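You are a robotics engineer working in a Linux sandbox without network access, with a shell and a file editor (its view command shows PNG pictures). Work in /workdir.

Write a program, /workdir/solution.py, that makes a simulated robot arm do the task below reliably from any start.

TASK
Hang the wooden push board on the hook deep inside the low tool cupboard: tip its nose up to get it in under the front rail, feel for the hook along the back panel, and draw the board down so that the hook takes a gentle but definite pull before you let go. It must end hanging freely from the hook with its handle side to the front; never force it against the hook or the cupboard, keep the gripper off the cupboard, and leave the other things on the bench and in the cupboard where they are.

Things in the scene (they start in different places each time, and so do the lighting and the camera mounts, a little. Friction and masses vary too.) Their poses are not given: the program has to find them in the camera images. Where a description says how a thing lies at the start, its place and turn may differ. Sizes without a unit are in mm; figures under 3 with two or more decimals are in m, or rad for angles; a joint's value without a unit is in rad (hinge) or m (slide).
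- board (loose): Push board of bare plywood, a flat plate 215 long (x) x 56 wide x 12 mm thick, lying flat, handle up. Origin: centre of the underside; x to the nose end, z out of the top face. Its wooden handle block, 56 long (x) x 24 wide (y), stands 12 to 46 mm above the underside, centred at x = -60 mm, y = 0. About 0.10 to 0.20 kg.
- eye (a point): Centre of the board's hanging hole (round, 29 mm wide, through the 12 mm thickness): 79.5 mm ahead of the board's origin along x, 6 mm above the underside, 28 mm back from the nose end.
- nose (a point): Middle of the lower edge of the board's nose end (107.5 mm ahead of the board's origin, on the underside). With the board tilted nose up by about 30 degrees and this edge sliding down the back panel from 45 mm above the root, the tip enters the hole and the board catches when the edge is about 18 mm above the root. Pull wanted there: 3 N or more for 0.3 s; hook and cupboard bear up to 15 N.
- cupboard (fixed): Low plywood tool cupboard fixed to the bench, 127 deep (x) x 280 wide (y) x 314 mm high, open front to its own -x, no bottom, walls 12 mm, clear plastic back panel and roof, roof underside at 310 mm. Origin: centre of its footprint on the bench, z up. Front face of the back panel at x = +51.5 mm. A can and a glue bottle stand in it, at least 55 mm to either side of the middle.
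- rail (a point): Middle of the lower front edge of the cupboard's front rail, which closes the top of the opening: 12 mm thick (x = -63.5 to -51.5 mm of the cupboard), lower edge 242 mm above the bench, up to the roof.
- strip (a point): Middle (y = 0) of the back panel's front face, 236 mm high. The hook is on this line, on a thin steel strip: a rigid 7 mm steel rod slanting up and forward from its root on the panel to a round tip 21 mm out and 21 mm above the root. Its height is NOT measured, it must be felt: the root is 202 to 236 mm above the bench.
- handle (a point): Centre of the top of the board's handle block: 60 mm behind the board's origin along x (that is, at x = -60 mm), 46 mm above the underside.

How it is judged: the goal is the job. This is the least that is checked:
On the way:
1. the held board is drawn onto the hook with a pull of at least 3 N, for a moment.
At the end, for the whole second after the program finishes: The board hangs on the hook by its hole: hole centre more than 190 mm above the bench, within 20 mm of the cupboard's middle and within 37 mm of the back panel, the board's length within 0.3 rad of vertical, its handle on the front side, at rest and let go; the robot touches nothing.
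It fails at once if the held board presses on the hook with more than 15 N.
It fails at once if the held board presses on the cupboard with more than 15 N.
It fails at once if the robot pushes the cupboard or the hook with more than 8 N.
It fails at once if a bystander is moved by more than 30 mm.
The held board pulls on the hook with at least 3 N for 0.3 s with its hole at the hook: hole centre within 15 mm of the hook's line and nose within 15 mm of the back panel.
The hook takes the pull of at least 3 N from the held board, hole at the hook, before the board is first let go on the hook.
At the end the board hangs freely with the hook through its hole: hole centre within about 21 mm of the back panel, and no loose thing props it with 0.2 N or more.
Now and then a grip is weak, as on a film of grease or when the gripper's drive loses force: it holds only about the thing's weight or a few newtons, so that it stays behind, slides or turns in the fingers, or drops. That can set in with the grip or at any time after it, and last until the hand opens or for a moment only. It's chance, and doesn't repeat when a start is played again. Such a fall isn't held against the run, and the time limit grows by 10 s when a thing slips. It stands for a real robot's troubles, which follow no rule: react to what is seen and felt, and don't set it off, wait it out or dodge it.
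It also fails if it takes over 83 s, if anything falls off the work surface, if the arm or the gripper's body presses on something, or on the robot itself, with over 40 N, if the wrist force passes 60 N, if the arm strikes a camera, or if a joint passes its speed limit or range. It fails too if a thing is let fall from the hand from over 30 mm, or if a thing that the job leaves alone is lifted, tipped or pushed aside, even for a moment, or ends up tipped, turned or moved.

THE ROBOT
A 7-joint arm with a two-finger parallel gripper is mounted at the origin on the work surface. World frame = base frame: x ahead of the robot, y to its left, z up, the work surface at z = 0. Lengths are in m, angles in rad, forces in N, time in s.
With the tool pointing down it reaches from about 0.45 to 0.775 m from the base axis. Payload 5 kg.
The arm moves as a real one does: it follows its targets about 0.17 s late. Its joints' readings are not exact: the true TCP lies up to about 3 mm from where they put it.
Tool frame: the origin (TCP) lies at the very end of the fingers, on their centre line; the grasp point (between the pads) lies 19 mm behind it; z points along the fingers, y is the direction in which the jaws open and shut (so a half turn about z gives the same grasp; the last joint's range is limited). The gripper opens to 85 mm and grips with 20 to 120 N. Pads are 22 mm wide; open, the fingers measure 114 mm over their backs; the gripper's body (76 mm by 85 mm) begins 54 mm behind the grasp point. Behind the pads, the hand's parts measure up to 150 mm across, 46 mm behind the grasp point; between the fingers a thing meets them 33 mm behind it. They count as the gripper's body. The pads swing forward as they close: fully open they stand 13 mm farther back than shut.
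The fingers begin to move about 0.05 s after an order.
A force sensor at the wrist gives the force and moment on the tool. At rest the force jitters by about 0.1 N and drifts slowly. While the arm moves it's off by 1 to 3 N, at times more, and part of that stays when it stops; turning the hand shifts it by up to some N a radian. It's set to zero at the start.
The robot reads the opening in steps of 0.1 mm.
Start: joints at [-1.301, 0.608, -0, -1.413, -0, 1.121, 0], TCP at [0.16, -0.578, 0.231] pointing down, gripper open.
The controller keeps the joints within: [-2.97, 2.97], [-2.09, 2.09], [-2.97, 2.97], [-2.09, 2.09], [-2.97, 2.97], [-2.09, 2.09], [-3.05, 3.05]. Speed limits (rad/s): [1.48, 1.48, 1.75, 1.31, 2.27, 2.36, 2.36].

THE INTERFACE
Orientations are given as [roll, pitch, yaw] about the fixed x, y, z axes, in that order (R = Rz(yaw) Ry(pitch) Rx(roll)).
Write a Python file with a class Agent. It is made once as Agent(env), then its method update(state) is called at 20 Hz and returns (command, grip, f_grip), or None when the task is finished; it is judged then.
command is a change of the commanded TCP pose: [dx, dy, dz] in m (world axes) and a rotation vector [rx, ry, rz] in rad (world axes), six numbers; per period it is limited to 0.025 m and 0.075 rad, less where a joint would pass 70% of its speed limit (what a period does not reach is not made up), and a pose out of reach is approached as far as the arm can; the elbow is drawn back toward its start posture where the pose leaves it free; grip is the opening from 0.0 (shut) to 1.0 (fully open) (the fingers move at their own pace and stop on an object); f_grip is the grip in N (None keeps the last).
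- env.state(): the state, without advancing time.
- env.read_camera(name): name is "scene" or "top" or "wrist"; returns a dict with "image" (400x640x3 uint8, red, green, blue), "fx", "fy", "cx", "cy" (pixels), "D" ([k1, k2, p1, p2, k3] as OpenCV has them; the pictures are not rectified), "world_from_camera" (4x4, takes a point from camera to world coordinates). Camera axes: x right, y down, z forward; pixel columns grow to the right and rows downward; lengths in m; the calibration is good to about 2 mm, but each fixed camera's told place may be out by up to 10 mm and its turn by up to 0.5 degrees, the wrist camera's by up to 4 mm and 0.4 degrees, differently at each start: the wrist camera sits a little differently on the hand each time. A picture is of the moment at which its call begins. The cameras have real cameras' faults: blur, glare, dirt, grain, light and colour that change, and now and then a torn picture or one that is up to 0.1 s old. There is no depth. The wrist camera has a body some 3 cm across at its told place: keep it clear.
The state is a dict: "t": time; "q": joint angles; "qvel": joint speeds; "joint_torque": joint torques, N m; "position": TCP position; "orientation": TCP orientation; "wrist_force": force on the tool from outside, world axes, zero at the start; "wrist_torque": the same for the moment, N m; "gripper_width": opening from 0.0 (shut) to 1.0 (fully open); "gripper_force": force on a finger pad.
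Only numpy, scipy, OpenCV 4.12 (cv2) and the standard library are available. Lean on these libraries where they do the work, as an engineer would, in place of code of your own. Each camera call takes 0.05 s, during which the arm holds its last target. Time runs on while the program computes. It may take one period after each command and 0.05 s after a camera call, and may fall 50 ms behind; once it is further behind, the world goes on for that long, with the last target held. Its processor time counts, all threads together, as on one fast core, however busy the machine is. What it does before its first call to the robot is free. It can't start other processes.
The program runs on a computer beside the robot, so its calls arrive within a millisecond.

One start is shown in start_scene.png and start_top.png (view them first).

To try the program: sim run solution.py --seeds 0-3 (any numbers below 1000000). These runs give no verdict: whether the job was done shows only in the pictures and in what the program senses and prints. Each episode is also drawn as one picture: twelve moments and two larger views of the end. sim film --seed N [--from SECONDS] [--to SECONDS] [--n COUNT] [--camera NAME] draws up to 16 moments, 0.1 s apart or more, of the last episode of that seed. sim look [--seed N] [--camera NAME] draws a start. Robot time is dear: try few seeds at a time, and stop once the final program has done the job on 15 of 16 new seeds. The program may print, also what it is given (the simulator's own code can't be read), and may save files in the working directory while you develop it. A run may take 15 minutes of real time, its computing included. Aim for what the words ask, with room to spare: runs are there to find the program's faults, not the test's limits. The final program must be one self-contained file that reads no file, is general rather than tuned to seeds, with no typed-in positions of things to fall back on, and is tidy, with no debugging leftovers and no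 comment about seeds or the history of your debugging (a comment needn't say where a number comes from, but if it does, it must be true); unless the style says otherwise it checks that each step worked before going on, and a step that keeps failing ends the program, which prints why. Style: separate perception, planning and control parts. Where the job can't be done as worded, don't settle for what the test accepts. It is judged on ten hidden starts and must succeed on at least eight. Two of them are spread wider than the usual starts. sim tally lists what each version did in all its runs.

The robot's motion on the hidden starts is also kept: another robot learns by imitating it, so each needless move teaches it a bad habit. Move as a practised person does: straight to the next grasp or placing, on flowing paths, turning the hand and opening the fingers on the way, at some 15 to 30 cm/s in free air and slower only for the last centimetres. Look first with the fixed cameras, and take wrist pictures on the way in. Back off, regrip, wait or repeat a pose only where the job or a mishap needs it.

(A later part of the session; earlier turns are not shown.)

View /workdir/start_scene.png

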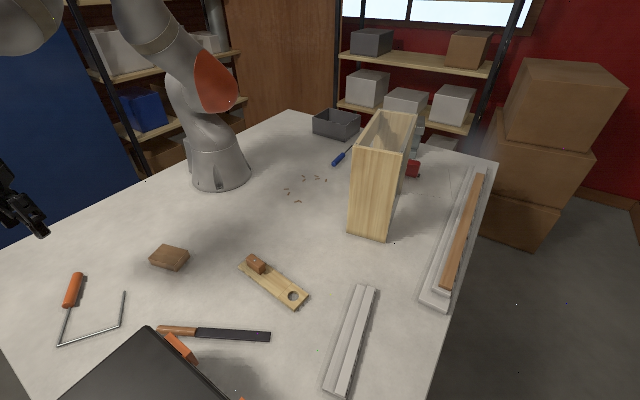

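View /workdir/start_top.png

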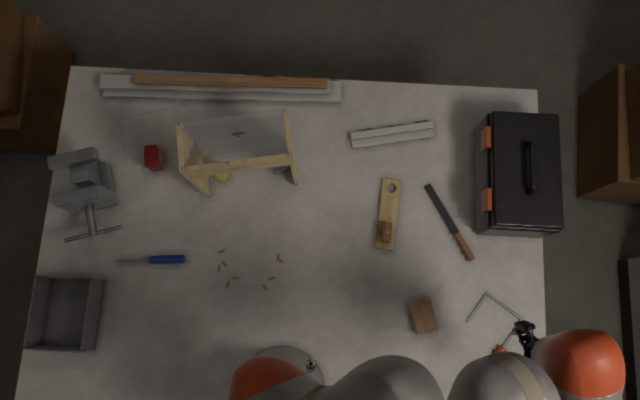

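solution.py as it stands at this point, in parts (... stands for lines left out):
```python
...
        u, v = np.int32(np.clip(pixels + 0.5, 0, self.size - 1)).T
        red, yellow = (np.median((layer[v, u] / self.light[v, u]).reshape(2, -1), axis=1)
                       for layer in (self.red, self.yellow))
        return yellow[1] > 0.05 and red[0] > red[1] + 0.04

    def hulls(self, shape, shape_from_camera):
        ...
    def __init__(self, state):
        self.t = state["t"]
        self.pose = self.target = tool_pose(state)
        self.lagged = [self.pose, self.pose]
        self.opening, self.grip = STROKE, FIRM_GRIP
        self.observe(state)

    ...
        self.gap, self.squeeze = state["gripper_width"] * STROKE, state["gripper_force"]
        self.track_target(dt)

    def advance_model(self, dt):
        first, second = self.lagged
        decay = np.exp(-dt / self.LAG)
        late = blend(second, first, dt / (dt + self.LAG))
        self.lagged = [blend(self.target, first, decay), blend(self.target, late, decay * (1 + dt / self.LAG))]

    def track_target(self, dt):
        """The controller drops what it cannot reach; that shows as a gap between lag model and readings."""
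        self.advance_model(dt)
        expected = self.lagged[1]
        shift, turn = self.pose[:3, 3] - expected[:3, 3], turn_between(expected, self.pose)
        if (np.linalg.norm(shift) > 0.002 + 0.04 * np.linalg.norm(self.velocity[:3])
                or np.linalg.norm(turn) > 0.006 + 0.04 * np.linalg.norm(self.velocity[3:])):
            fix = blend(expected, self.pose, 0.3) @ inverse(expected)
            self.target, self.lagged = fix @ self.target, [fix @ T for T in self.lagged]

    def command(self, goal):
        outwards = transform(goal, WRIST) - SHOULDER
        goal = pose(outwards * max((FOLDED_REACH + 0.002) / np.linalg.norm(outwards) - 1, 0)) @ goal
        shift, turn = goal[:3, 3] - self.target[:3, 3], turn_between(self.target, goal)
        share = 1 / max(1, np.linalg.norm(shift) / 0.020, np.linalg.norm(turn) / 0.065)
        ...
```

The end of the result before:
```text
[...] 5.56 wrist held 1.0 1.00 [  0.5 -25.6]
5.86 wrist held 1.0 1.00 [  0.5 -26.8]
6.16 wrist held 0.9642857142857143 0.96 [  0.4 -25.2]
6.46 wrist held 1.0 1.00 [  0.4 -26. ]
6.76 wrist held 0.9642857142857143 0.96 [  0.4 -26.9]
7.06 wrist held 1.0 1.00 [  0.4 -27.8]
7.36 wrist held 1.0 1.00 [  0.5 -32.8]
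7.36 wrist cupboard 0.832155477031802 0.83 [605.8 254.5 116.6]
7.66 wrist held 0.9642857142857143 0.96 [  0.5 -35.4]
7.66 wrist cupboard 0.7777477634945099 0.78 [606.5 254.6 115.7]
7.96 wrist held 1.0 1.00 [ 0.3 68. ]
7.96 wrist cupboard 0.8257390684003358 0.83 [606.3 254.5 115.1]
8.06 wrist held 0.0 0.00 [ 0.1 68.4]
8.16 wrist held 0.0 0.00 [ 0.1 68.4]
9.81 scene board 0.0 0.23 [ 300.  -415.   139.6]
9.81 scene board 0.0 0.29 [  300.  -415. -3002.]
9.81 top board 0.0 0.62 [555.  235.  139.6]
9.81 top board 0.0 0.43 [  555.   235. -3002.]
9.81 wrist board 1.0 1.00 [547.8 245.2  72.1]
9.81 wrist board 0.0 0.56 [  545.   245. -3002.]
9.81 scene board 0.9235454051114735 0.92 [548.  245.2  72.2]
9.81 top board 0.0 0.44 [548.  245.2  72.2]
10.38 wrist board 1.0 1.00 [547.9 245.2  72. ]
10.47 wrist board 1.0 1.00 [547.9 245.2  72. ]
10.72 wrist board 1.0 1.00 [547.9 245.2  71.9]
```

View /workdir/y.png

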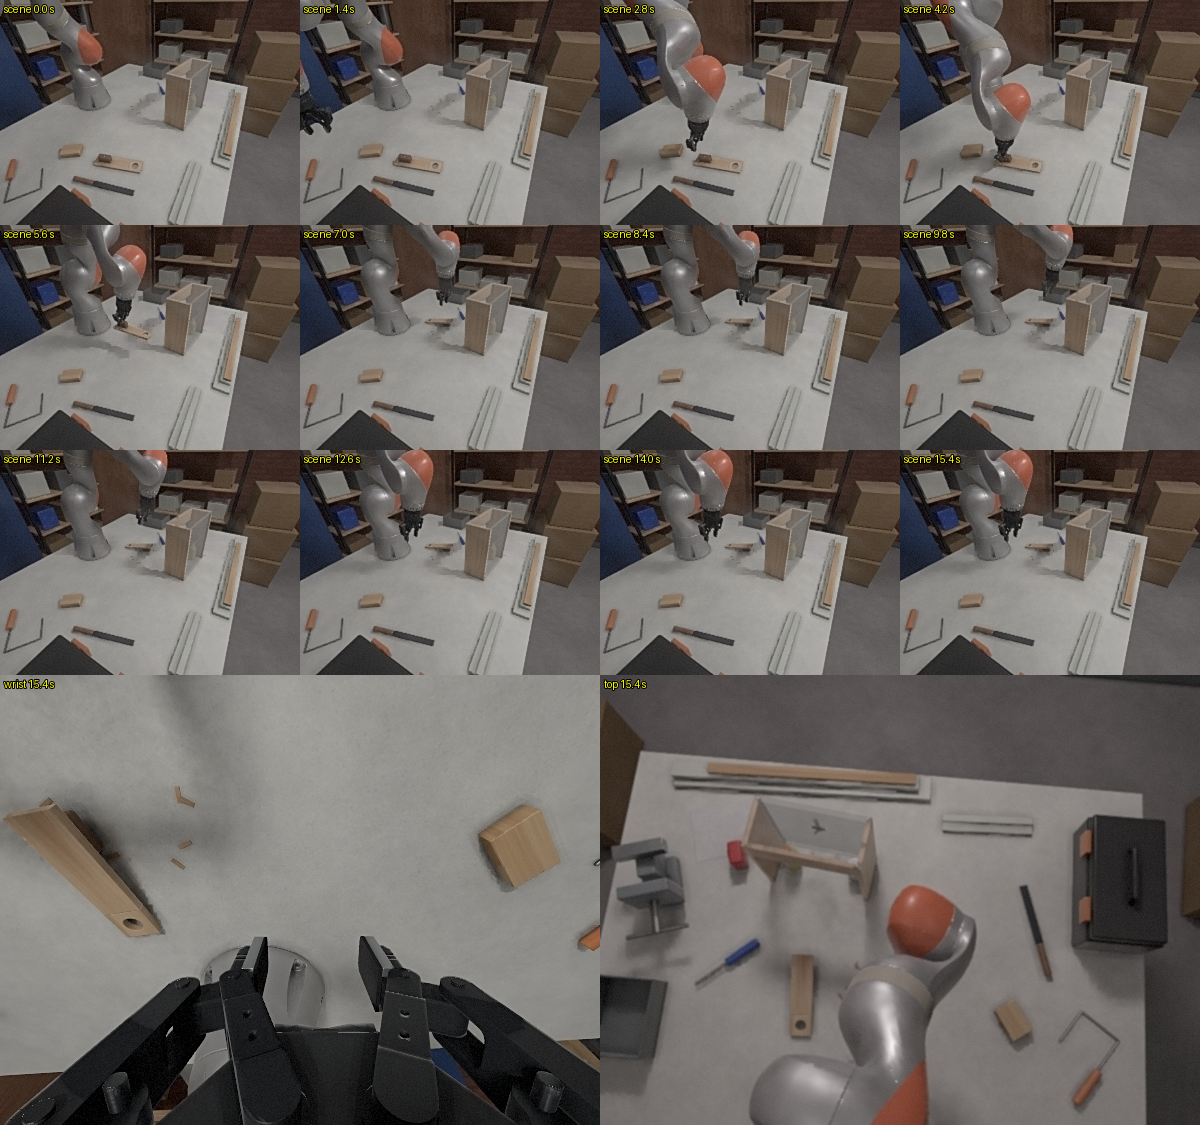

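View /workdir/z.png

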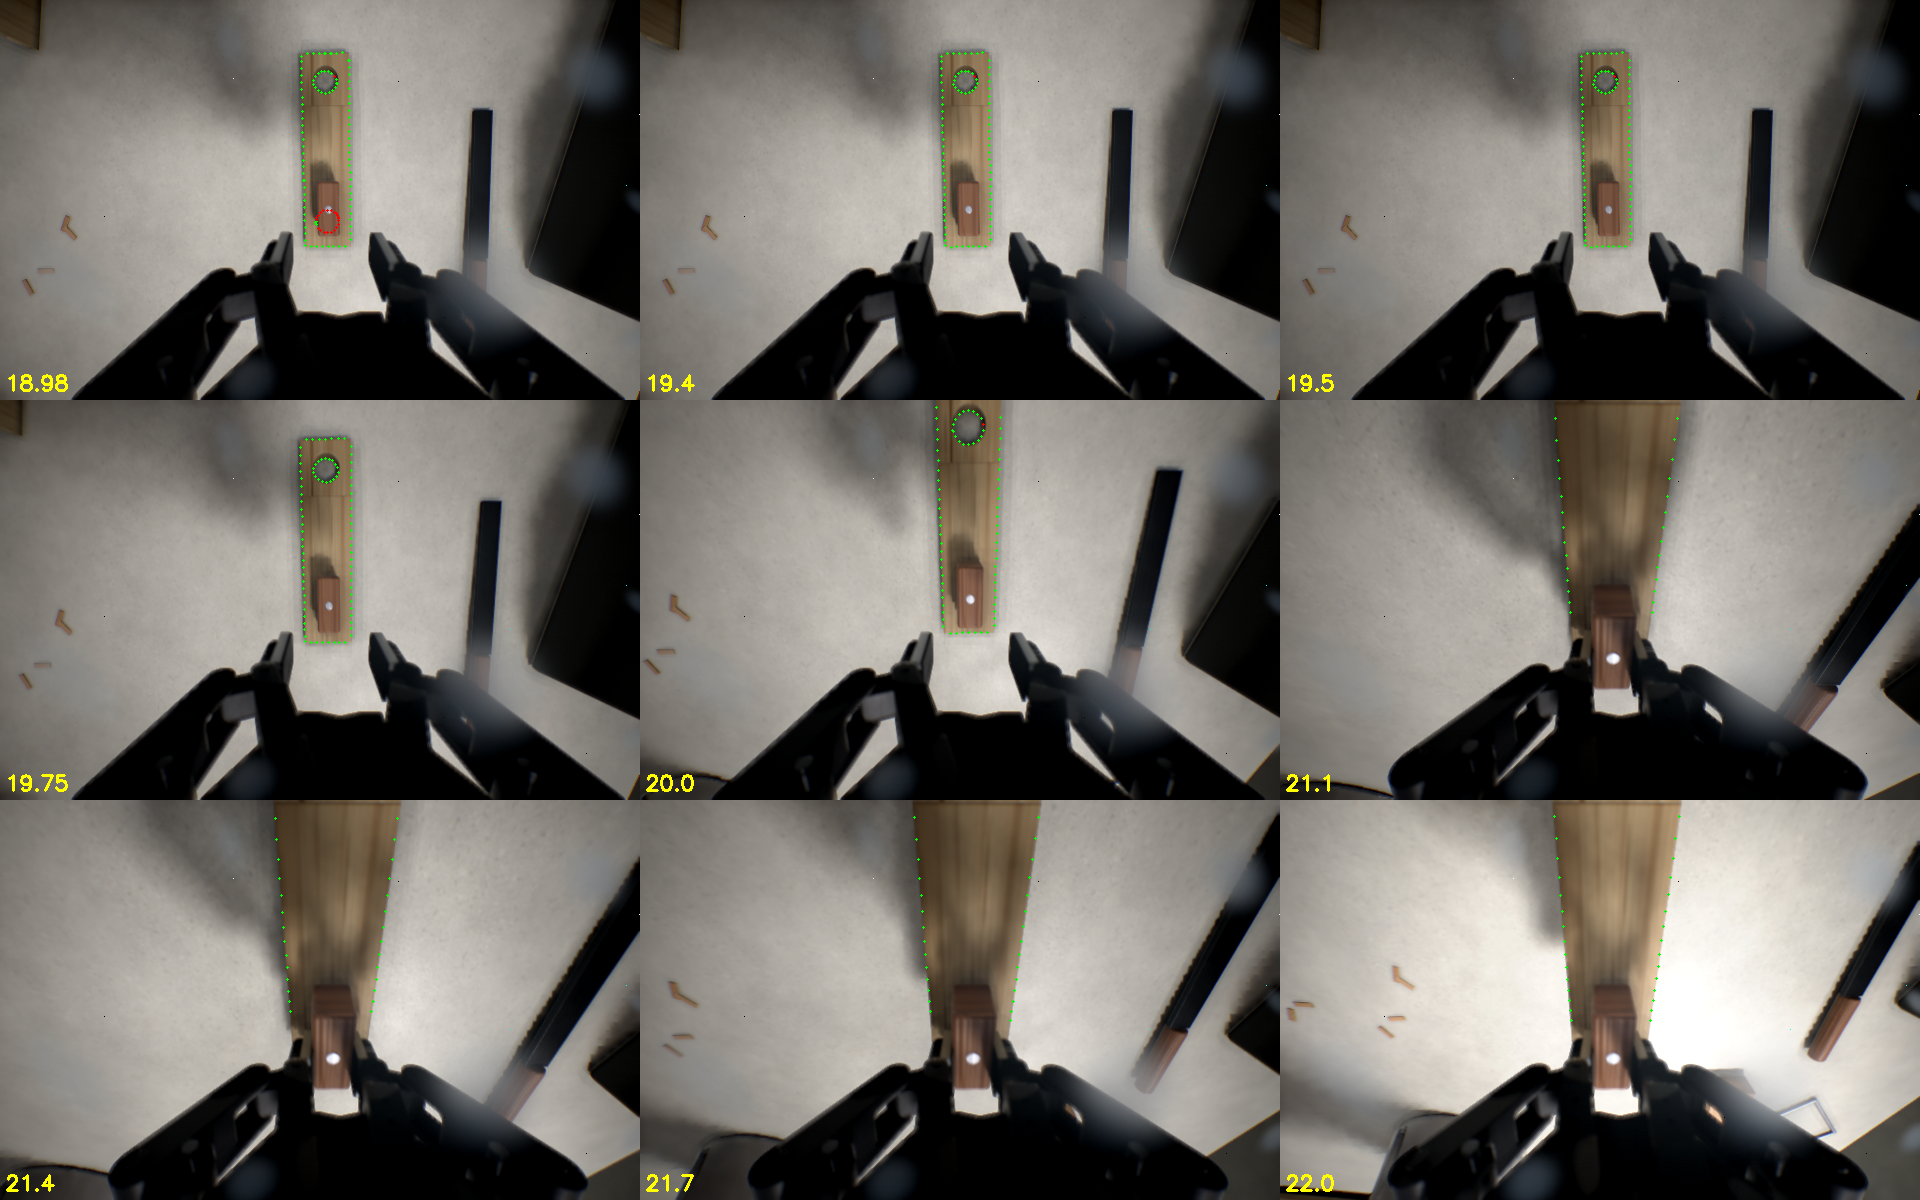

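```bash
cd /workdir; python3 - <<'E'
s=open('solution.py').read()
def rep(a,b):
    global s
    assert s.count(a)==1,(s.count(a),a)
    s=s.replace(a,b)
i=s.index("    def advance_model("); j=s.index("    def command(")
s=s[:i]+'''    def track_target(self, dt):
        """The controller drops what it cannot reach; that shows as a gap between a lag model and the readings."""
        first, second = self.lagged
        decay = np.exp(-dt / self.LAG)
        expected = blend(self.target, blend(second, first, dt / (dt + self.LAG)), decay * (1 + dt / self.LAG))
        self.lagged = [blend(self.target, first, decay), expected]
        self.pace = np.maximum(np.linalg.norm(self.velocity.reshape(2, 3), axis=1), self.pace * np.exp(-dt / 0.3))
        gaps = np.linalg.norm([self.pose[:3, 3] - expected[:3, 3], turn_between(expected, self.pose)], axis=1)
        if (gaps > (0.0015, 0.005) + 0.05 * self.pace).any():
            fix = blend(expected, self.pose, 0.3) @ inverse(expected)
            self.target, self.lagged = fix @ self.target, [fix @ T for T in self.lagged]

'''+s[j:]
rep("        self.lagged = [self.pose, self.pose]\n","        self.lagged, self.pace = [self.pose, self.pose], np.zeros(2)\n")
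rep("yellow[1] > 0.05 and red[0] > red[1] + 0.04","yellow[1] > 0.04 and red[0] > red[1] + 0.03")
open('solution.py','w').write(s)
E
cat solution.py | sed -n '1,90p;255,420p'
```

```bash
cd /workdir; sed -n '420,1000p' solution.py
```

```text
"""Hang the push board on the hook inside the tool cupboard.

Perception fits box models of board and cupboard to the edges of the wood in the pictures.
Planning turns their poses into hand paths that respect the arm's reach and the cupboard.
Control follows those paths, feels for panel and hook, and recovers from slips.
"""
import copy
import itertools

import cv2
import numpy as np
from scipy.interpolate import BSpline
from scipy.spatial.transform import Rotation

cv2.setNumThreads(1)

# ---------------------------------------------------------------- geometry (m, rad)

NOSE = np.array([0.1075, 0.0, 0.0])     # board frame
GRASP = np.array([-0.072, 0.0, 0.020])  # where the TCP goes
PADS = np.array([-0.070, 0.0, 0.033])   # middle of the pads' contact with the handle
EYE_X, EYE_RADIUS, THICKNESS = 0.0795, 0.0145, 0.012
PANEL_X, FRONT_X = 0.0515, -0.0635      # cupboard frame
RAIL_Z, ROOF_Z, TOP_Z = 0.242, 0.310, 0.314
HALF_WIDTH = 0.140
ROOT_LOW, ROOT_HIGH, HOOK_OUT = 0.202, 0.236, 0.021
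PERIOD = 0.05


def pose(position=(0, 0, 0), rotvec=(0, 0, 0)):
    T = np.eye(4)
    T[:3, :3] = cv2.Rodrigues(np.asarray(rotvec, float))[0]
    T[:3, 3] = position
    return T


def flat_pose(x, y, yaw):
    return pose((x, y, 0), (0, 0, yaw))


def inverse(T):
    out = np.eye(4)
    out[:3, :3] = T[:3, :3].T
    out[:3, 3] = -T[:3, :3].T @ T[:3, 3]
    return out


def transform(T, points):
    return np.asarray(points) @ T[:3, :3].T + T[:3, 3]


def turn_between(A, B):
    """Rotation vector, in world axes, that turns pose A's axes into pose B's."""
    return Rotation.from_matrix(B[:3, :3] @ A[:3, :3].T).as_rotvec()


def blend(A, B, share):
    """The pose that lies a share of the way from A to B."""
    T = pose(A[:3, 3] + share * (B[:3, 3] - A[:3, 3]), share * turn_between(A, B))
    T[:3, :3] = Rotation.from_matrix(T[:3, :3] @ A[:3, :3]).as_matrix()
    return T


def tool_pose(state):
    return pose(state["position"], Rotation.from_euler("xyz", state["orientation"]).as_rotvec())


def slipped_by(z, pitch):
    """The board's pose against its planned one after sliding and turning (nose down) between the pads."""
    return pose(PADS + (0, 0, z), (0, pitch, 0)) @ pose(-PADS)


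class Mishap(Exception):
    """A step went wrong in a way that a fresh grasp may put right."""


class Bump(Mishap):
    """An unexpected contact: the arm has to stop short."""


class GiveUp(Exception):
    """The job cannot be finished."""


# ---------------------------------------------------------------- perception

class Shape:
    """A union of boxes, given as (low corner, high corner), with sample points on its edges."""

    def __init__(self, boxes, spacing=0.02, has_eye=False):
            if not 0.4 < np.hypot(*spot[:2]) < 0.9:
                continue
            for yaw in np.arctan2(spot[1], spot[0]) + np.radians(np.arange(-56, 57, 8)):
                template, corner = picture.silhouette(CUPBOARD, flat_pose(spot[0], spot[1], yaw))
                (u, v), (h, w) = corner + pad - slack, template.shape
                window = padded[max(v, 0):v + h + 2 * slack, max(u, 0):u + w + 2 * slack]
                if window.shape != (h + 2 * slack, w + 2 * slack):
                    continue
                _, score, _, at = cv2.minMaxLoc(cv2.matchTemplate(window, template, cv2.TM_CCOEFF_NORMED))
                if score > best_score:
                    best_score = score
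                    best = (*picture.on_level(centre + 2 * (np.array(at) - slack), height)[:2], yaw)
        if best is not None:
            yield best


def board_guess(picture, blockers):
    """The pose (x, y, yaw) at which the plate best matches the wood on the bench, or None.

    The picture is mapped onto the plate's plane; what is hidden counts neither for nor against.
    """
    cell = 0.005
    xs, ys = np.arange(0.1, 0.9, cell), np.arange(-0.65, 0.65, cell)
    grid = np.stack([*np.meshgrid(xs, ys), np.full((len(ys), len(xs)), THICKNESS)], axis=-1)
    points = transform(inverse(picture.world_from_camera), grid.reshape(-1, 3))
    pixels = np.float32(picture.project(points)).reshape(len(ys), len(xs), 2)
    evidence = np.clip((picture.wood() - 0.055) / 0.03, -1, 1)
    for blocker in blockers:
        for hull in picture.hulls(*blocker):
            cv2.fillConvexPoly(evidence, np.int32(hull), 0)
    evidence = cv2.remap(evidence, pixels, None, cv2.INTER_LINEAR) * (points[:, 2] > 0.05).reshape(len(ys), -1)
    x, y = np.meshgrid(*[np.arange(-26, 27) * cell] * 2)
    outside = np.maximum(np.abs(x) - NOSE[0], np.abs(y) - 0.028)
    plate, rim = outside < 0, (outside > 0) & (outside < 0.015)
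    template = np.float32(plate / plate.sum() - rim / rim.sum()) / 2
    best_score, best = 0.35, None
    for degrees in range(0, 180, 8):
        turned = cv2.warpAffine(template, cv2.getRotationMatrix2D((26, 26), -degrees, 1), template.shape)
        _, score, _, (u, v) = cv2.minMaxLoc(cv2.filter2D(np.float32(evidence), -1, turned,
                                                         borderType=cv2.BORDER_CONSTANT))
        if score > best_score:
            best_score, best = score, np.array([xs[u], ys[v], np.radians(degrees)])
    return best


class Estimator:
    """Iterated Kalman filter over the things' poses and the errors of the camera mounts.

    "board" and "cupboard" are (x, y, yaw) on the bench. "held" is (z, pitch): how the board sits
    between the jaws, against the planned grasp. "hung" is (y, z, swing) of the eye on the back panel.
    "shake" is one picture's own error in camera pose.
    """
    SIZES = {"board": 3, "cupboard": 3, "held": 2, "hung": 3, "top": 6, "scene": 6, "wrist": 6, "shake": 6}

    def __init__(self):
        ends = np.cumsum(list(self.SIZES.values()))
        self.at = {name: np.arange(end - size, end) for (name, size), end in zip(self.SIZES.items(), ends)}
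        self.x, self.P = np.zeros(ends[-1]), np.eye(ends[-1])
        for name, shift, turn in (("top", 0.005, 0.0045), ("scene", 0.005, 0.0045), ("wrist", 0.0022, 0.0035)):
            self.reset(name, 0, [shift] * 3 + [turn] * 3)

    def __getitem__(self, name):
        return self.x[self.at[name]]

    def reset(self, name, value, sigmas):
        i = self.at[name]
        self.x[i], self.P[i, :], self.P[:, i] = value, 0, 0
        self.loosen(name, np.diag(np.square(sigmas)))

    def loosen(self, name, covariance):
        self.P[np.ix_(self.at[name], self.at[name])] += covariance

    def fit(self, picture, name, shape, told_camera_from_shape, reaches, shake, blockers=(), needed=0.45):
        """Fit a shape's outline. Returns the share of it that agrees, or 0 (and keeps nothing) if too little does."""
        self.reset("shake", 0, np.full(6, 1e-5))
        self.loosen("shake", shake)

        def camera_from_shape(x):
            error = x[self.at[picture.name]] + x[self.at["shake"]]
            return inverse(pose(error[:3], error[3:])) @ told_camera_from_shape(x[self.at[name]])

        x, prior = self.x.copy(), np.linalg.inv(self.P)
        for reach in reaches:
            points, normals = picture.outline(shape, camera_from_shape(x), blockers)
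            if len(points) < 10:
                return 0.0
            pixels = picture.project(transform(camera_from_shape(x), points))
            offsets, found = picture.find_edges(pixels, normals, reach)
            J = np.zeros((len(points), len(x)))
            for i in np.r_[self.at[name], self.at[picture.name]]:
                moved = picture.project(transform(camera_from_shape(x + 1e-5 * np.eye(len(x))[i]), points))
                J[:, i] = ((moved - pixels) * normals).sum(1) / 1e-5
            J[:, self.at["shake"]] = J[:, self.at[picture.name]]
            step = np.zeros(len(x))
            for scale in np.geomspace(reach, max(reach / 5, 0.8), 5):
                weights = found / (1 + ((offsets - J @ step) / scale) ** 2) ** 2 / 2.0 ** 2
                information = prior + J.T @ (weights[:, None] * J)
                step = np.linalg.solve(information, J.T @ (weights * offsets) + prior @ (self.x - x))
            x += step
        alike = (np.abs(normals @ normals.T) > 0.8).sum(1)      # long edges must not outvote the short ones
        agreement = np.average(found & (np.abs(offsets - J @ step) < 2), weights=1 / (alike + 6))
        if agreement < needed:
            return 0.0
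        self.x, self.P = x, np.linalg.inv(information)
        return agreement


class Perception:
    """Takes the pictures and keeps the estimate of where things are."""
    STILL = np.diag(np.square([0.001] * 3 + [0.001] * 3))

    def __init__(self, env):
        self.env, self.estimate = env, Estimator()
        self.mount = inverse(tool_pose(env.state())) @ env.read_camera("wrist")["world_from_camera"]

    def take(self, name):
        return Picture(name, self.env.read_camera(name))

    def pose_of(self, name):
        return flat_pose(*self.estimate[name])

    def fit_standing(self, picture, name, shape, reaches=(8, 4, 3), shake=STILL, blockers=(), needed=0.45):
        camera_from_world = inverse(picture.world_from_camera)
        return self.estimate.fit(picture, name, shape, lambda v: camera_from_world @ flat_pose(*v),
                                 reaches, shake, blockers, needed)

    def blockers(self, picture, gap):
        """What may hide the board on the bench from a camera."""
        cupboard = (CUPBOARD, inverse(self.pose_of("cupboard")) @ picture.world_from_camera)
        return [cupboard, (hand_shape(gap), self.mount)] if picture.name == "wrist" else [cupboard]

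    def find_cupboard(self, top, scene):
        for guess in cupboard_guesses(top):
            self.estimate.reset("cupboard", guess, (0.02, 0.02, 0.1))
            if self.fit_standing(top, "cupboard", CUPBOARD, (12, 6, 3, 3)):
                self.fit_standing(scene, "cupboard", CUPBOARD, (12, 6, 3))
                return True
        return False

    def find_board(self, pictures, gap):
        """Search picture after picture; of the two ways round, the one that fits and has the handle is kept."""
        for picture in pictures:
            blockers = self.blockers(picture, gap)
            guess = board_guess(picture, blockers)
            if guess is None:
                continue
            before, trials = self.estimate, []
            for turn in (0, -np.pi):
                self.estimate = copy.deepcopy(before)
                self.estimate.reset("board", guess + (0, 0, turn), (0.02, 0.02, 0.1))
                reaches = (24, 12, 6, 3) if picture.name == "wrist" else (12, 6, 3)
                agreement = self.fit_standing(picture, "board", BOARD, reaches, blockers=blockers, needed=0.75)
                trials.append((agreement * picture.shows_handle(self.pose_of("board")), self.estimate))
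            agreement, best = max(trials, key=lambda trial: trial[0])
            self.estimate = best if agreement else before
            if agreement:
                for other in pictures:
                    if other is not picture:
                        self.fit_standing(other, "board", BOARD, (12, 6, 3), blockers=self.blockers(other, gap),
                                          needed=0.6)
                return True
        return False

    def survey(self):
        """First look with the fixed cameras."""
        cupboard_found = False
```

```text
        cupboard_found = False
        for _ in range(4):
            scene, top = self.take("scene"), self.take("top")
            cupboard_found = cupboard_found or self.find_cupboard(top, scene)
            if cupboard_found and self.find_board([scene, top], 0):
                return
        raise GiveUp(f"cannot find the {'board' if cupboard_found else 'cupboard'}")

    def find_board_again(self, arm):
        return any(self.find_board([self.take(name) for name in ("scene", "top", "wrist")], arm.gap) for _ in range(2))

    def wrist_shake(self, picture, arm):
        """A picture may be late, which leaves the camera's place uncertain along its motion."""
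        R, lever = picture.world_from_camera[:3, :3], picture.world_from_camera[:3, 3] - arm.pose[:3, 3]
        late = 0.05 * np.r_[(arm.velocity[:3] + np.cross(arm.velocity[3:], lever)) @ R, arm.velocity[3:] @ R]
        return self.STILL + np.outer(late, late)

    def refine_board(self, arm):
        picture = self.take("wrist")
        return self.fit_standing(picture, "board", BOARD, (16, 6, 3), self.wrist_shake(picture, arm),
                                 self.blockers(picture, arm.gap), needed=0.55)

    def begin_holding(self):
        self.estimate.reset("held", 0, (0.002, 0.005))
        self.estimate.loosen("cupboard", np.diag(np.square([0.002, 0.002, 0.002])))

    def watch_held(self, arm, grasp, cupboard_too):
        """Follow the board in the fingers, and refine the cupboard if asked. False if the board is not there."""
        picture = self.take("wrist")
        planned = inverse(grasp @ self.mount)
        hand = (hand_shape(0.024), self.mount)
        rail = (RAIL, inverse(self.pose_of("cupboard")) @ picture.world_from_camera)
        self.estimate.loosen("held", np.diag(np.square([0.0003, 0.04])))
        seen = self.estimate.fit(picture, "held", BOARD, lambda v: planned @ slipped_by(*v), (8, 3),
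                                 0.01 * self.STILL, [hand, rail] if cupboard_too else [hand], needed=0.4)
        if seen and cupboard_too:
            board = (BOARD, inverse(planned @ slipped_by(*self.estimate["held"])))
            self.fit_standing(picture, "cupboard", CUPBOARD, (10, 4), self.wrist_shake(picture, arm),
                              [hand, board])
        return seen

    def see_hanging(self, name, eye_height):
        """Fit the board as hanging flat on the back panel: (y, z, swing) of the eye, or None."""
        picture = self.take(name)
        camera_from_cupboard = inverse(picture.world_from_camera) @ self.pose_of("cupboard")
        upright = pose(rotvec=(0, -np.pi / 2, 0)) @ pose((-EYE_X, 0, 0))
        self.estimate.reset("hung", (0, eye_height, 0), (0.002, 0.01, 0.04))
        blockers = [(CUPBOARD, inverse(camera_from_cupboard))]
        if self.estimate.fit(picture, "hung", BOARD,
                             lambda v: camera_from_cupboard @ pose((PANEL_X - 0.001, *v[:2]), (v[2], 0, 0)) @ upright,
                             (4, 3), self.STILL, blockers, needed=0.5):
            return self.estimate["hung"]
        return None


# ---------------------------------------------------------------- planning

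SHOULDER = np.array([0.0, 0.0, 0.36])
WRIST = np.array([0.0, 0.0, -0.2994])   # centre of the arm's wrist, tool frame
FOLDED_REACH = 0.412                    # shoulder to wrist with the elbow at its limit
CAMERA_RADIUS = 0.015
OVER_TIP = (0.021, 0.262)               # nose (x, z) on its way over the highest hook's tip
SLIDE_TOP, SLIDE_BOTTOM = ROOT_HIGH + 0.043, ROOT_LOW + 0.010
OUTSIDE_X = FRONT_X - 0.038
FULL_DROOP = 1.3                        # turn in a slack grip at which the board dangles below the pads


def reach_margin(tool):
    return np.linalg.norm(transform(tool, WRIST) - SHOULDER) - FOLDED_REACH


class Plan:
    """How to hold and tilt the board, and the way of its nose in the cupboard's frame.

    The elbow limit wants the hand leaning over the nose and the board flat; the wrist camera and
    the rail want the opposite. Turning the board aside a little buys reach at a close cupboard.
    """

    def __init__(self, cupboard, mount):
        self.cupboard, self.camera = cupboard, mount[:3, 3]
        options = itertools.product(np.radians([12, 14, 16, 18]), np.radians(np.arange(31, 44, 2)),
                                    (0, -0.06, 0.06, -0.12, 0.12))
        self.adopt(*max(options, key=self.merit))

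    def adopt(self, lean, tilt, skew):
        self.tilt, self.skew = tilt, skew
        self.grasp = pose(GRASP, (0, lean, 0)) @ pose(rotvec=(np.pi, 0, 0))     # tool in the board's frame
        self.nose_to_tool = pose(-NOSE) @ self.grasp
        self.touch_x = PANEL_X - 0.028 * abs(skew)

    def nose(self, x, z, tilt=None, y=0.0):
        aside = (x - PANEL_X + HOOK_OUT) * self.skew if x > 0 else 0.0
        turn = pose((x, y + aside, z), (0, 0, self.skew))
        return turn @ pose(rotvec=(0, -(self.tilt if tilt is None else tilt), 0))

    def margins(self):
        """Least room left to the elbow limit, between camera and rail, and between board and rail."""
        tools = [self.nose(x, z) @ self.nose_to_tool
                 for x, z in (OVER_TIP, (self.touch_x, SLIDE_TOP), (self.touch_x, SLIDE_BOTTOM))]
        return (min(reach_margin(self.cupboard @ tool) for tool in tools),
                FRONT_X - transform(tools[-1], self.camera)[0] - CAMERA_RADIUS,
                self.under_rail(OVER_TIP[0], self.tilt) - OVER_TIP[1])

    def merit(self, option):
        lean, tilt, skew = option
        self.adopt(*option)
        room = min(*np.divide(self.margins(), (0.004, 0.016, 0.016)), 1)
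        return room + 0.2 * tilt - 0.1 * lean - 0.6 * abs(skew)

    @staticmethod
    def under_rail(x, tilt):
        """Nose height at which the board's top face would graze the rail."""
        return RAIL_Z - THICKNESS / np.cos(tilt) + max(x - FRONT_X - 0.012, 0) * np.tan(tilt)

    def station(self, x, wanted_tilt, y=0.0, below=0.018):
        """Nose pose on the way in, tilted as far towards the wanted angle as the arm's reach allows."""
        for tilt in np.arange(wanted_tilt, -0.7, -0.02):
            nose = self.nose(x, self.under_rail(x, min(tilt, 0.6)) - below, tilt, y)
            if reach_margin(self.cupboard @ nose @ self.nose_to_tool) > 0.008:
                break
        return nose

    def beside(self, nose, height=0.17):
        """The waypoint that leads round the side wall, to or from a nose pose on the bench."""
        below = self.under_rail(OUTSIDE_X, 0) - min(height, 0.2)
        return self.station(OUTSIDE_X - 0.01, 0, np.clip(nose[1, 3], -0.2, 0.2), below), 0.25

    def way_up(self, nose):
        """Nose poses that lift the board off the bench and bring it clear of the cupboard's front."""
        return [(pose((0, 0, 0.07)) @ nose, 0.20), self.beside(nose)]

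    def way_in(self):
        """Nose poses with speeds, from before the opening to just short of the back panel."""
        return [(self.station(OUTSIDE_X, 0.25 * self.tilt, below=0.028), 0.20),
                (self.station(-0.050, 0.50 * self.tilt), 0.14),
                (self.station(-0.012, 0.85 * self.tilt), 0.10),
                (self.nose(*OVER_TIP), 0.07),
                (self.nose(OVER_TIP[0] + 0.012, SLIDE_TOP - 0.001), 0.05),
                (self.nose(self.touch_x - 0.009, SLIDE_TOP), 0.03)]

    def way_out(self, nose):
        """The part of the way in that lies behind a nose pose, reversed."""
        if abs(nose[1, 3]) > 0.03 or nose[2, 3] < 0.15:
            return []
        way = [(T, speed) for T, speed in self.way_in()[::-1] if T[0, 3] < nose[0, 3]]
        if nose[0, 3] > self.touch_x - 0.009:
            way = [(self.nose(nose[0, 3] - 0.002, SLIDE_TOP), 0.03)] * 2 + way
        return way

    def can_grasp(self, board):
        tool = board @ self.grasp
        hand = transform(inverse(self.cupboard) @ tool, [self.camera, (0, 0, -0.1), (0, 0, -0.2), WRIST])
        gaps = np.linalg.norm(np.maximum(np.abs(hand[:, :2]) - (-FRONT_X, HALF_WIDTH), 0), axis=1)
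        outwards = board[:2, 0] @ tool[:2, 3] / np.linalg.norm(tool[:2, 3])
        return reach_margin(tool) > -0.003 and outwards > -0.7 and (gaps > (0.025, 0.06, 0.07, 0.085)).all()

    def for_fetching(self, board):
        """A plan with another lean of the hand, only good for moving a board out of an awkward place."""
        other = copy.copy(self)
        for lean in np.radians([6, 0, -6, -12, -18, -24, 22, 30]):
            other.adopt(lean, self.tilt, 0.0)
            if other.can_grasp(board):
                return other
        raise GiveUp("the board lies where the hand cannot take it")

    @staticmethod
    def way_down(nose, droop):
        """Nose poses of the planned grasp that lay a board drooping by up to this angle back on the bench.

        The pads go down an arc about the place where the nose is to lie, so the board turns flat between them.
        They stop a centimetre short, as the board may have slid down in the fingers.
        """
        arm = PADS - NOSE
        angles = np.linspace(max(droop, 0.1), 0.06, 5)
        stretches = (1.22 if droop >= FULL_DROOP else 1, 1, 1, 1, 1)    # a dangling nose starts clear of the bench
        return [(nose @ pose(stretch * transform(pose(rotvec=(0, angle, 0)), arm) - arm), min(0.25 * angle, 0.2))
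                for angle, stretch in zip(angles, stretches)]

    def way_back(self, here, nose, droop):
        """Nose poses that take a slipped board from here to a place on the bench without dragging it."""
        down = self.way_down(nose, droop)
        way = self.way_out(here)
        height = max(down[0][0][2, 3], min(here[2, 3], 0.19))
        if not way and height > here[2, 3]:
            way = [(pose((0, 0, height - here[2, 3])) @ here, 0.2)]
        if here[1, 3] * np.sign(nose[1, 3]) < 0.2:
            way.append(self.beside(nose, height))
        return way + down[:1] + down


class Path:
    """A rounded, timed path that starts at rest and is shaped by waypoints (pose, speed)."""
    ACCELERATION, TURN_RADIUS, SAMPLES = 0.6, 0.22, 160

    def __init__(self, start, waypoints, end_speed=0.0):
        self.end = waypoints[-1][0]
        points = [[*T[:3, 3], *turn_between(self.end, T), speed] for T, speed in [(start, waypoints[0][1])] + waypoints]
        degree = min(2, len(waypoints))
        knots = np.r_[[0] * degree, np.linspace(0, 1, len(points) - degree + 1), [1] * degree]
        self.samples = BSpline(knots, np.array(points), degree)(np.linspace(0, 1, self.SAMPLES))
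        steps = np.diff(self.samples[:, :6], axis=0)
        steps = np.maximum(np.linalg.norm(steps[:, :3], axis=1), self.TURN_RADIUS * np.linalg.norm(steps[:, 3:], axis=1))
        room = 2 * self.ACCELERATION * np.r_[0, np.cumsum(steps + 1e-9)]
        squares = np.r_[0, self.samples[1:-1, 6], end_speed] ** 2
        squares = np.minimum(np.minimum.accumulate(squares - room) + room,
                             np.minimum.accumulate((squares + room)[::-1])[::-1] - room)
        speeds = np.sqrt(np.maximum(squares, 1e-12))
        self.times = np.r_[0, np.cumsum(2 * (steps + 1e-9) / (speeds[1:] + speeds[:-1]))]
        self.duration = self.times[-1]

    def at(self, t):
        values = [np.interp(t, self.times, column) for column in self.samples.T]
        T = pose(values[:3], values[3:6])
        T[:3, :3] = T[:3, :3] @ self.end[:3, :3]
        return T


# ---------------------------------------------------------------- control

STROKE, READY_GAP, HANDLE_GAP = 0.085, 0.052, (0.019, 0.029)
FIRM_GRIP, LIGHT_GRIP = 110.0, 20.0
PULL, LEAST_PULL = 5.0, 3.5


class Arm:
    """The robot's readings, and the book-keeping that turns target poses into commands."""
    LAG = 0.1       # the arm follows like two first-order lags of this time

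    def __init__(self, state):
        self.t = state["t"]
        self.pose = self.target = tool_pose(state)
        self.lagged, self.pace = [self.pose, self.pose], np.zeros(2)
        self.opening, self.grip = STROKE, FIRM_GRIP
        self.observe(state)

    def observe(self, state):
        dt, measured = state["t"] - self.t, tool_pose(state)
        self.velocity = np.r_[measured[:3, 3] - self.pose[:3, 3], turn_between(self.pose, measured)] / max(dt, PERIOD)
        self.t, self.pose = state["t"], measured
        self.force, self.torque = np.array(state["wrist_force"]), np.array(state["wrist_torque"])
        self.gap, self.squeeze = state["gripper_width"] * STROKE, state["gripper_force"]
        self.track_target(dt)

    def track_target(self, dt):
        """The controller drops what it cannot reach; that shows as a gap between a lag model and the readings."""
        first, second = self.lagged
        decay = np.exp(-dt / self.LAG)
        expected = blend(self.target, blend(second, first, dt / (dt + self.LAG)), decay * (1 + dt / self.LAG))
        self.lagged = [blend(self.target, first, decay), expected]
        self.pace = np.maximum(np.linalg.norm(self.velocity.reshape(2, 3), axis=1), self.pace * np.exp(-dt / 0.3))
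        gaps = np.linalg.norm([self.pose[:3, 3] - expected[:3, 3], turn_between(expected, self.pose)], axis=1)
        if (gaps > (0.0015, 0.005) + 0.05 * self.pace).any():
            fix = blend(expected, self.pose, 0.3) @ inverse(expected)
            self.target, self.lagged = fix @ self.target, [fix @ T for T in self.lagged]

    def command(self, goal):
        outwards = transform(goal, WRIST) - SHOULDER
        goal = pose(outwards * max((FOLDED_REACH + 0.002) / np.linalg.norm(outwards) - 1, 0)) @ goal
        shift, turn = goal[:3, 3] - self.target[:3, 3], turn_between(self.target, goal)
        share = 1 / max(1, np.linalg.norm(shift) / 0.020, np.linalg.norm(turn) / 0.065)
        self.target = blend(self.target, goal, share)
        return share * np.r_[shift, turn], self.opening / STROKE, self.grip

    def has_handle(self):
        return HANDLE_GAP[0] < self.gap < HANDLE_GAP[1]


class Agent:
    """Runs the job as a generator that yields one target pose per period."""

    def __init__(self, env):
        self.eyes = Perception(env)
        self.arm = Arm(env.state())
        self.job = self.run()
        self.plan = None
        self.home = self.lying = None   # nose poses on the bench: at the start, and at the last grasp
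        self.last_look, self.misses, self.firm_at = 0.0, 0, 0.0

    def update(self, state):
        self.arm.observe(state)
        try:
            return self.arm.command(next(self.job))
        except StopIteration:
            return None
        except GiveUp as reason:
            print(f"Stopped at {self.arm.t:.1f} s: {reason}")
            return None

    def run(self):
        self.eyes.survey()
        hanging = self.plan = Plan(self.cupboard(), self.eyes.mount)
        self.home = self.nose_on_bench()
        yield self.arm.target
        for _ in range(5):
            board = self.eyes.pose_of("board")
            self.plan = hanging if hanging.can_grasp(board) else hanging.for_fetching(board)
            try:
                yield from self.pick()
                if self.plan is not hanging:
                    yield from self.fetch()
                    continue
                yield from self.carry_in()
                catch_height = yield from self.hook_on()
                yield from self.let_go(catch_height)
                print(f"The board hangs on the hook ({self.arm.t:.1f} s).")
                return
            except Mishap as mishap:
                print(f"At {self.arm.t:.1f} s: {mishap}")
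                if isinstance(mishap, Bump):
                    yield from self.stop_short()
                yield from self.recover()
        raise GiveUp("five grasps in a row have failed")

    # ---- moves

    def wait(self, seconds):
        end = self.arm.t + seconds
        while self.arm.t < end - 1e-6:
            yield self.arm.target

    def follow(self, waypoints, frame=lambda: np.eye(4), offset=np.eye(4), watch=None, end_speed=0.0):
        """Lead the tool along frame() @ waypoints @ offset, easing in changes of the estimated frame.

        watch(time left) is called every period and ends the move by returning True.
        """
        eased = frame()
        path = Path(inverse(eased) @ self.arm.target @ inverse(offset), waypoints, end_speed)
        elapsed, last = 0.0, self.arm.t - PERIOD
        while elapsed < path.duration:
            elapsed, last = elapsed + min(self.arm.t - last, 2 * PERIOD), self.arm.t
            if watch and watch(path.duration - elapsed):
                return
            eased = blend(eased, frame(), 0.3)
            yield eased @ path.at(elapsed) @ offset

    def lead_nose(self, waypoints, watch=None, end_speed=0.0):
        yield from self.follow(waypoints, self.cupboard, self.plan.nose_to_tool, watch, end_speed)

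    def stop_short(self):
        """Take back the lead that the target has over the arm."""
        goal = pose(-Arm.LAG * self.arm.velocity[:3]) @ self.arm.pose
        for _ in range(3):
            yield goal

    # ---- readings and checks

    def cupboard(self):
        return self.eyes.pose_of("cupboard")

    def nose(self, tool):
        """Pose of the held board's nose in the cupboard's frame."""
        return inverse(self.cupboard()) @ tool @ inverse(self.plan.nose_to_tool)

    def nose_on_bench(self):
        return inverse(self.cupboard()) @ self.eyes.pose_of("board") @ pose(NOSE)

    def shifted(self, tool, shift):
        """A tool pose moved along the cupboard's axes."""
        return pose(self.cupboard()[:3, :3] @ shift) @ tool

    def load(self):
        """Force and pitching moment on the tool, in the cupboard's axes."""
        R = self.cupboard()[:3, :3]
        return np.r_[self.arm.force @ R, self.arm.torque @ R[:, 1]]

    def due(self, interval):
        if self.arm.t - self.last_look < interval - 1e-6:
            return False
        self.last_look = self.arm.t
        return True

    def check_bump(self, reference, limit):
        if np.linalg.norm(self.arm.force - reference) > limit:
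            raise Bump("bumped into something")

    def check_fingers(self):
        if not self.arm.has_handle():
            raise Mishap("the board fell out of the fingers")

    def check_hold(self, cupboard_too):
        """Look at the board in the fingers; one poor picture alone is no alarm."""
        seen = self.eyes.watch_held(self.arm, self.plan.grasp, cupboard_too)
        z, pitch = self.eyes.estimate["held"]
        if seen and -0.12 < pitch < 0.05 and abs(z) < 0.008:     # glare swells the outline, which reads as nose up
            self.misses = 0
            return
        self.misses, self.last_look = self.misses + 1, 0.0
        if self.misses >= 3:
            raise Mishap("the board slipped in the fingers")

    # ---- steps

    def pick(self):
        arm, reference, sightings = self.arm, self.arm.force, []
        arm.opening, arm.grip = READY_GAP, FIRM_GRIP
        self.lying = None

        def watch(time_left):
            self.check_bump(reference, 12)
            if 0.3 < time_left < 1.5 and self.due(0.25 if any(sightings) else 0.15):
                sightings.append(self.eyes.refine_board(arm))
            if time_left < 0.6 and len(sightings) > 2 and not any(sightings):
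                raise Mishap("the wrist camera does not show the board where it should lie")

        start = (inverse(self.eyes.pose_of("board")) @ arm.target @ inverse(self.plan.grasp))[:3, 3]
        height = np.clip(0.5 * np.hypot(*start[:2]) + 0.04, 0.05, 0.16)
        yield from self.follow([(pose((0, 0, height)), 0.28), (pose((0, 0, 0.025)), 0.11), (pose(), 0.05)],
                               lambda: self.eyes.pose_of("board"), self.plan.grasp, watch)
        yield from self.wait(0.15)
        arm.opening, deadline = 0.0, arm.t + 0.8
        while not (arm.has_handle() and arm.squeeze > 0.7 * FIRM_GRIP):
            if arm.t > deadline:
                raise Mishap("the fingers did not close firmly on the handle")
            yield arm.target
        self.lying = self.nose_on_bench()
        self.eyes.begin_holding()
        self.misses, self.last_look, self.firm_at = 0, arm.t - 0.2, arm.t

    def carry_in(self):
        arm = self.arm

        def watch(_):
            self.check_fingers()
            if arm.squeeze > 0.4 * FIRM_GRIP:
                self.firm_at = arm.t
            elif arm.t > self.firm_at + 0.3:
                raise Mishap("the grip has gone weak")
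            x, y, z = self.nose(arm.pose)[:3, 3]
            if z > 0.02:
                self.check_bump(np.zeros(3), 10)
            if self.due(0.3):
                self.check_hold(cupboard_too=abs(y) < 0.03 and x > FRONT_X)

        way = self.plan.way_up(self.lying) + self.plan.way_in()
        yield from self.lead_nose(way, watch, end_speed=0.015)

    def hook_on(self):
        """Feel for panel and hook and draw the board onto it. Returns the nose's height at the catch."""
        for _ in range(3):
            zero = yield from self.touch_panel()
            yield from self.slide_down(zero)
            if (yield from self.draw(zero)):
                return self.nose(self.arm.pose)[2, 3]
            print(f"At {self.arm.t:.1f} s: the hook is not through the hole")
            yield from self.lead_nose([(self.plan.way_in()[-1][0], 0.05)])
            yield from self.wait(0.3)
            self.check_hold(cupboard_too=True)
        raise Mishap("the hook cannot be found")

    def touch_panel(self):
        """Creep forward until the nose meets the panel. Returns the load of the free board."""
        arm, loads = self.arm, []
        while self.nose(arm.pose)[0, 3] < self.plan.touch_x + 0.012:
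            self.check_fingers()
            loads.append(self.load())
            zero = np.median(loads[-12:-2] or loads, axis=0)
            fx, _, _, moment = loads[-1] - zero
            if fx < -4 or (fx < -0.8 and moment > 0.12):
                return zero
            speed = np.clip(3 * (self.plan.touch_x - 0.002 - self.nose(arm.target)[0, 3]), 0.007, 0.015)
            yield self.shifted(arm.target, (speed * PERIOD, 0, 0))
        raise Mishap("the back panel was not felt")

    def slide_down(self, zero):
        """Lead the nose down the panel, barely touching it, until something bears it."""
        arm = self.arm
        lead = (self.nose(arm.target) - self.nose(arm.pose))[0, 3]
        yield self.shifted(arm.target, (-lead - 0.001, 0, 0))
        start = arm.t
        while self.nose(arm.pose)[2, 3] > SLIDE_BOTTOM:
            self.check_fingers()
            fx, fy, fz, moment = self.load() - zero
            if fz > 4 or (fz > 1.0 and moment < -0.2):
                return
            ease = 0.0001 if fx < -1.0 and arm.t > start + 0.25 else 0.0
            yield self.shifted(arm.target, (-ease, 0, -0.013 * PERIOD))
        raise Mishap("the hook was not felt")

    def draw(self, zero):
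        """Bring the pull up to its set value and hold it. False if it is not the hole's rim that bears.

        If the board gives in the fingers, a lower but still sufficient pull is accepted after a while.
        """
        arm = self.arm
        lead = (self.nose(arm.target) - self.nose(arm.pose))[2, 3]
        yield self.shifted(arm.target, (0, 0, max(-lead - 0.0007, 0)))
        start = pulling_since = arm.t
        while arm.t < start + 8 and self.nose(arm.pose)[2, 3] > SLIDE_BOTTOM - 0.01:
            self.check_fingers()
            fx, fy, fz, _ = self.load() - zero
            if fz < PULL - 1.0 and (arm.t < start + 1.5 or np.hypot(fx, fz) < LEAST_PULL):
                pulling_since = arm.t
            elif arm.t - pulling_since > 0.6:
                return fx > -0.3 * fz and abs(fy) < 0.6 * fz
            sideways = np.sign(fy) * max(abs(fy) - 0.7, 0)
            yield self.shifted(arm.target, np.clip(np.array([0, sideways, fz - PULL]) * 4e-5, -3e-4, 3e-4))
        raise Mishap("the hook does not take the pull")

    def let_go(self, catch_height):
        arm = self.arm
        arm.opening = READY_GAP
        yield from self.wait(0.3)
        away = self.shifted(arm.target, (-0.03, 0, 0.055))
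        away[:3, :3] = away[:3, :3] @ pose(rotvec=(0, -0.12, 0))[:3, :3]
        yield from self.follow([(away, 0.15)])
        yield from self.wait(0.3)
        earlier = None
        for _ in range(8):
            hung = self.eyes.see_hanging("top", catch_height - 0.021)
            if hung is not None and earlier is not None and abs(hung[2] - earlier[2]) < 0.03:
                return
            earlier = hung
            yield from self.wait(0.2)
        raise Mishap("the board is not seen hanging still on the hook")

    # ---- recovery

    def recover(self):
        """Leave the cupboard, lay the board down if it is still in the hand, and find it anew."""
        arm = self.arm
        yield from self.wait(0.25)
        if self.lying is not None and arm.has_handle():
            seen = any(self.eyes.watch_held(arm, self.plan.grasp, False) for _ in range(2))
            pitch = self.eyes.estimate["held"][1]
            droop = max(pitch + 0.15, 0.3) if seen and pitch < 0.5 else FULL_DROOP
            here = self.nose(arm.target)
            if np.linalg.norm((here - self.lying)[:2, 3]) < 0.1 and here[2, 3] < 0.1:
                way = self.plan.way_down(self.lying, min(droop, np.arcsin(here[2, 3] / 0.19)))
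            else:
                way = self.plan.way_back(here, self.home, droop)
            yield from self.lay_down(way)
        yield from self.look_again()

    def fetch(self):
        """Move the board from an awkward place to where it lay at the start."""
        plan = self.plan
        yield from self.lay_down(plan.way_up(self.lying) + [plan.beside(self.home)] + plan.way_down(self.home, 0.4))
        yield from self.look_again()

    def lay_down(self, way):
        """Lower the board onto the bench; a light grip lets the bench turn it flat in the fingers."""
        arm, blocked = self.arm, []

        def watch(time_left):
            x, y, z = self.nose(arm.pose)[:3, 3]
            force, landing = np.linalg.norm(arm.force), z < 0.03 and time_left < 1.5
            if x > FRONT_X and abs(y) < HALF_WIDTH and z > 0.15 and force > 8:
                blocked.append("cupboard")
            elif force > (6 if landing else 30) and (landing or z > 0.03):
                blocked.append("bench")
            if landing or (arm.force[2] > 5 and z > 0.03):
                arm.grip = LIGHT_GRIP
            return blocked or not arm.has_handle()

        yield from self.lead_nose(way, watch)
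        yield from self.stop_short() if blocked else self.wait(0.15)
        if "cupboard" in blocked:
            raise GiveUp("the board is caught in the cupboard")

    def look_again(self):
        """Open the hand and look for the board: from here, and if need be from places with a better view."""
        arm, plan = self.arm, self.plan
        arm.opening = READY_GAP
        yield from self.wait(0.3)
        way_out = plan.way_out(self.nose(arm.target))
        if arm.target[2, 3] < 0.1:
            yield from self.follow([(pose((0, 0, 0.1)) @ arm.target, 0.2)])
        elif len(way_out) > 3:
            yield from self.lead_nose(way_out[:-2])
        for view in (None, plan.station(OUTSIDE_X, 0), plan.station(OUTSIDE_X - 0.01, 0, -0.3)):
            if view is not None:
                yield from self.lead_nose([(view, 0.2)])
            yield from self.wait(0.3)
            if self.eyes.find_board_again(arm):
                return
            if self.eyes.see_hanging("top", (ROOT_LOW + ROOT_HIGH) / 2) is not None:
                raise GiveUp("the board hangs on the hook, but the pull or its rest could not be confirmed")
        raise GiveUp("the board does not lie handle up anywhere in view")
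```

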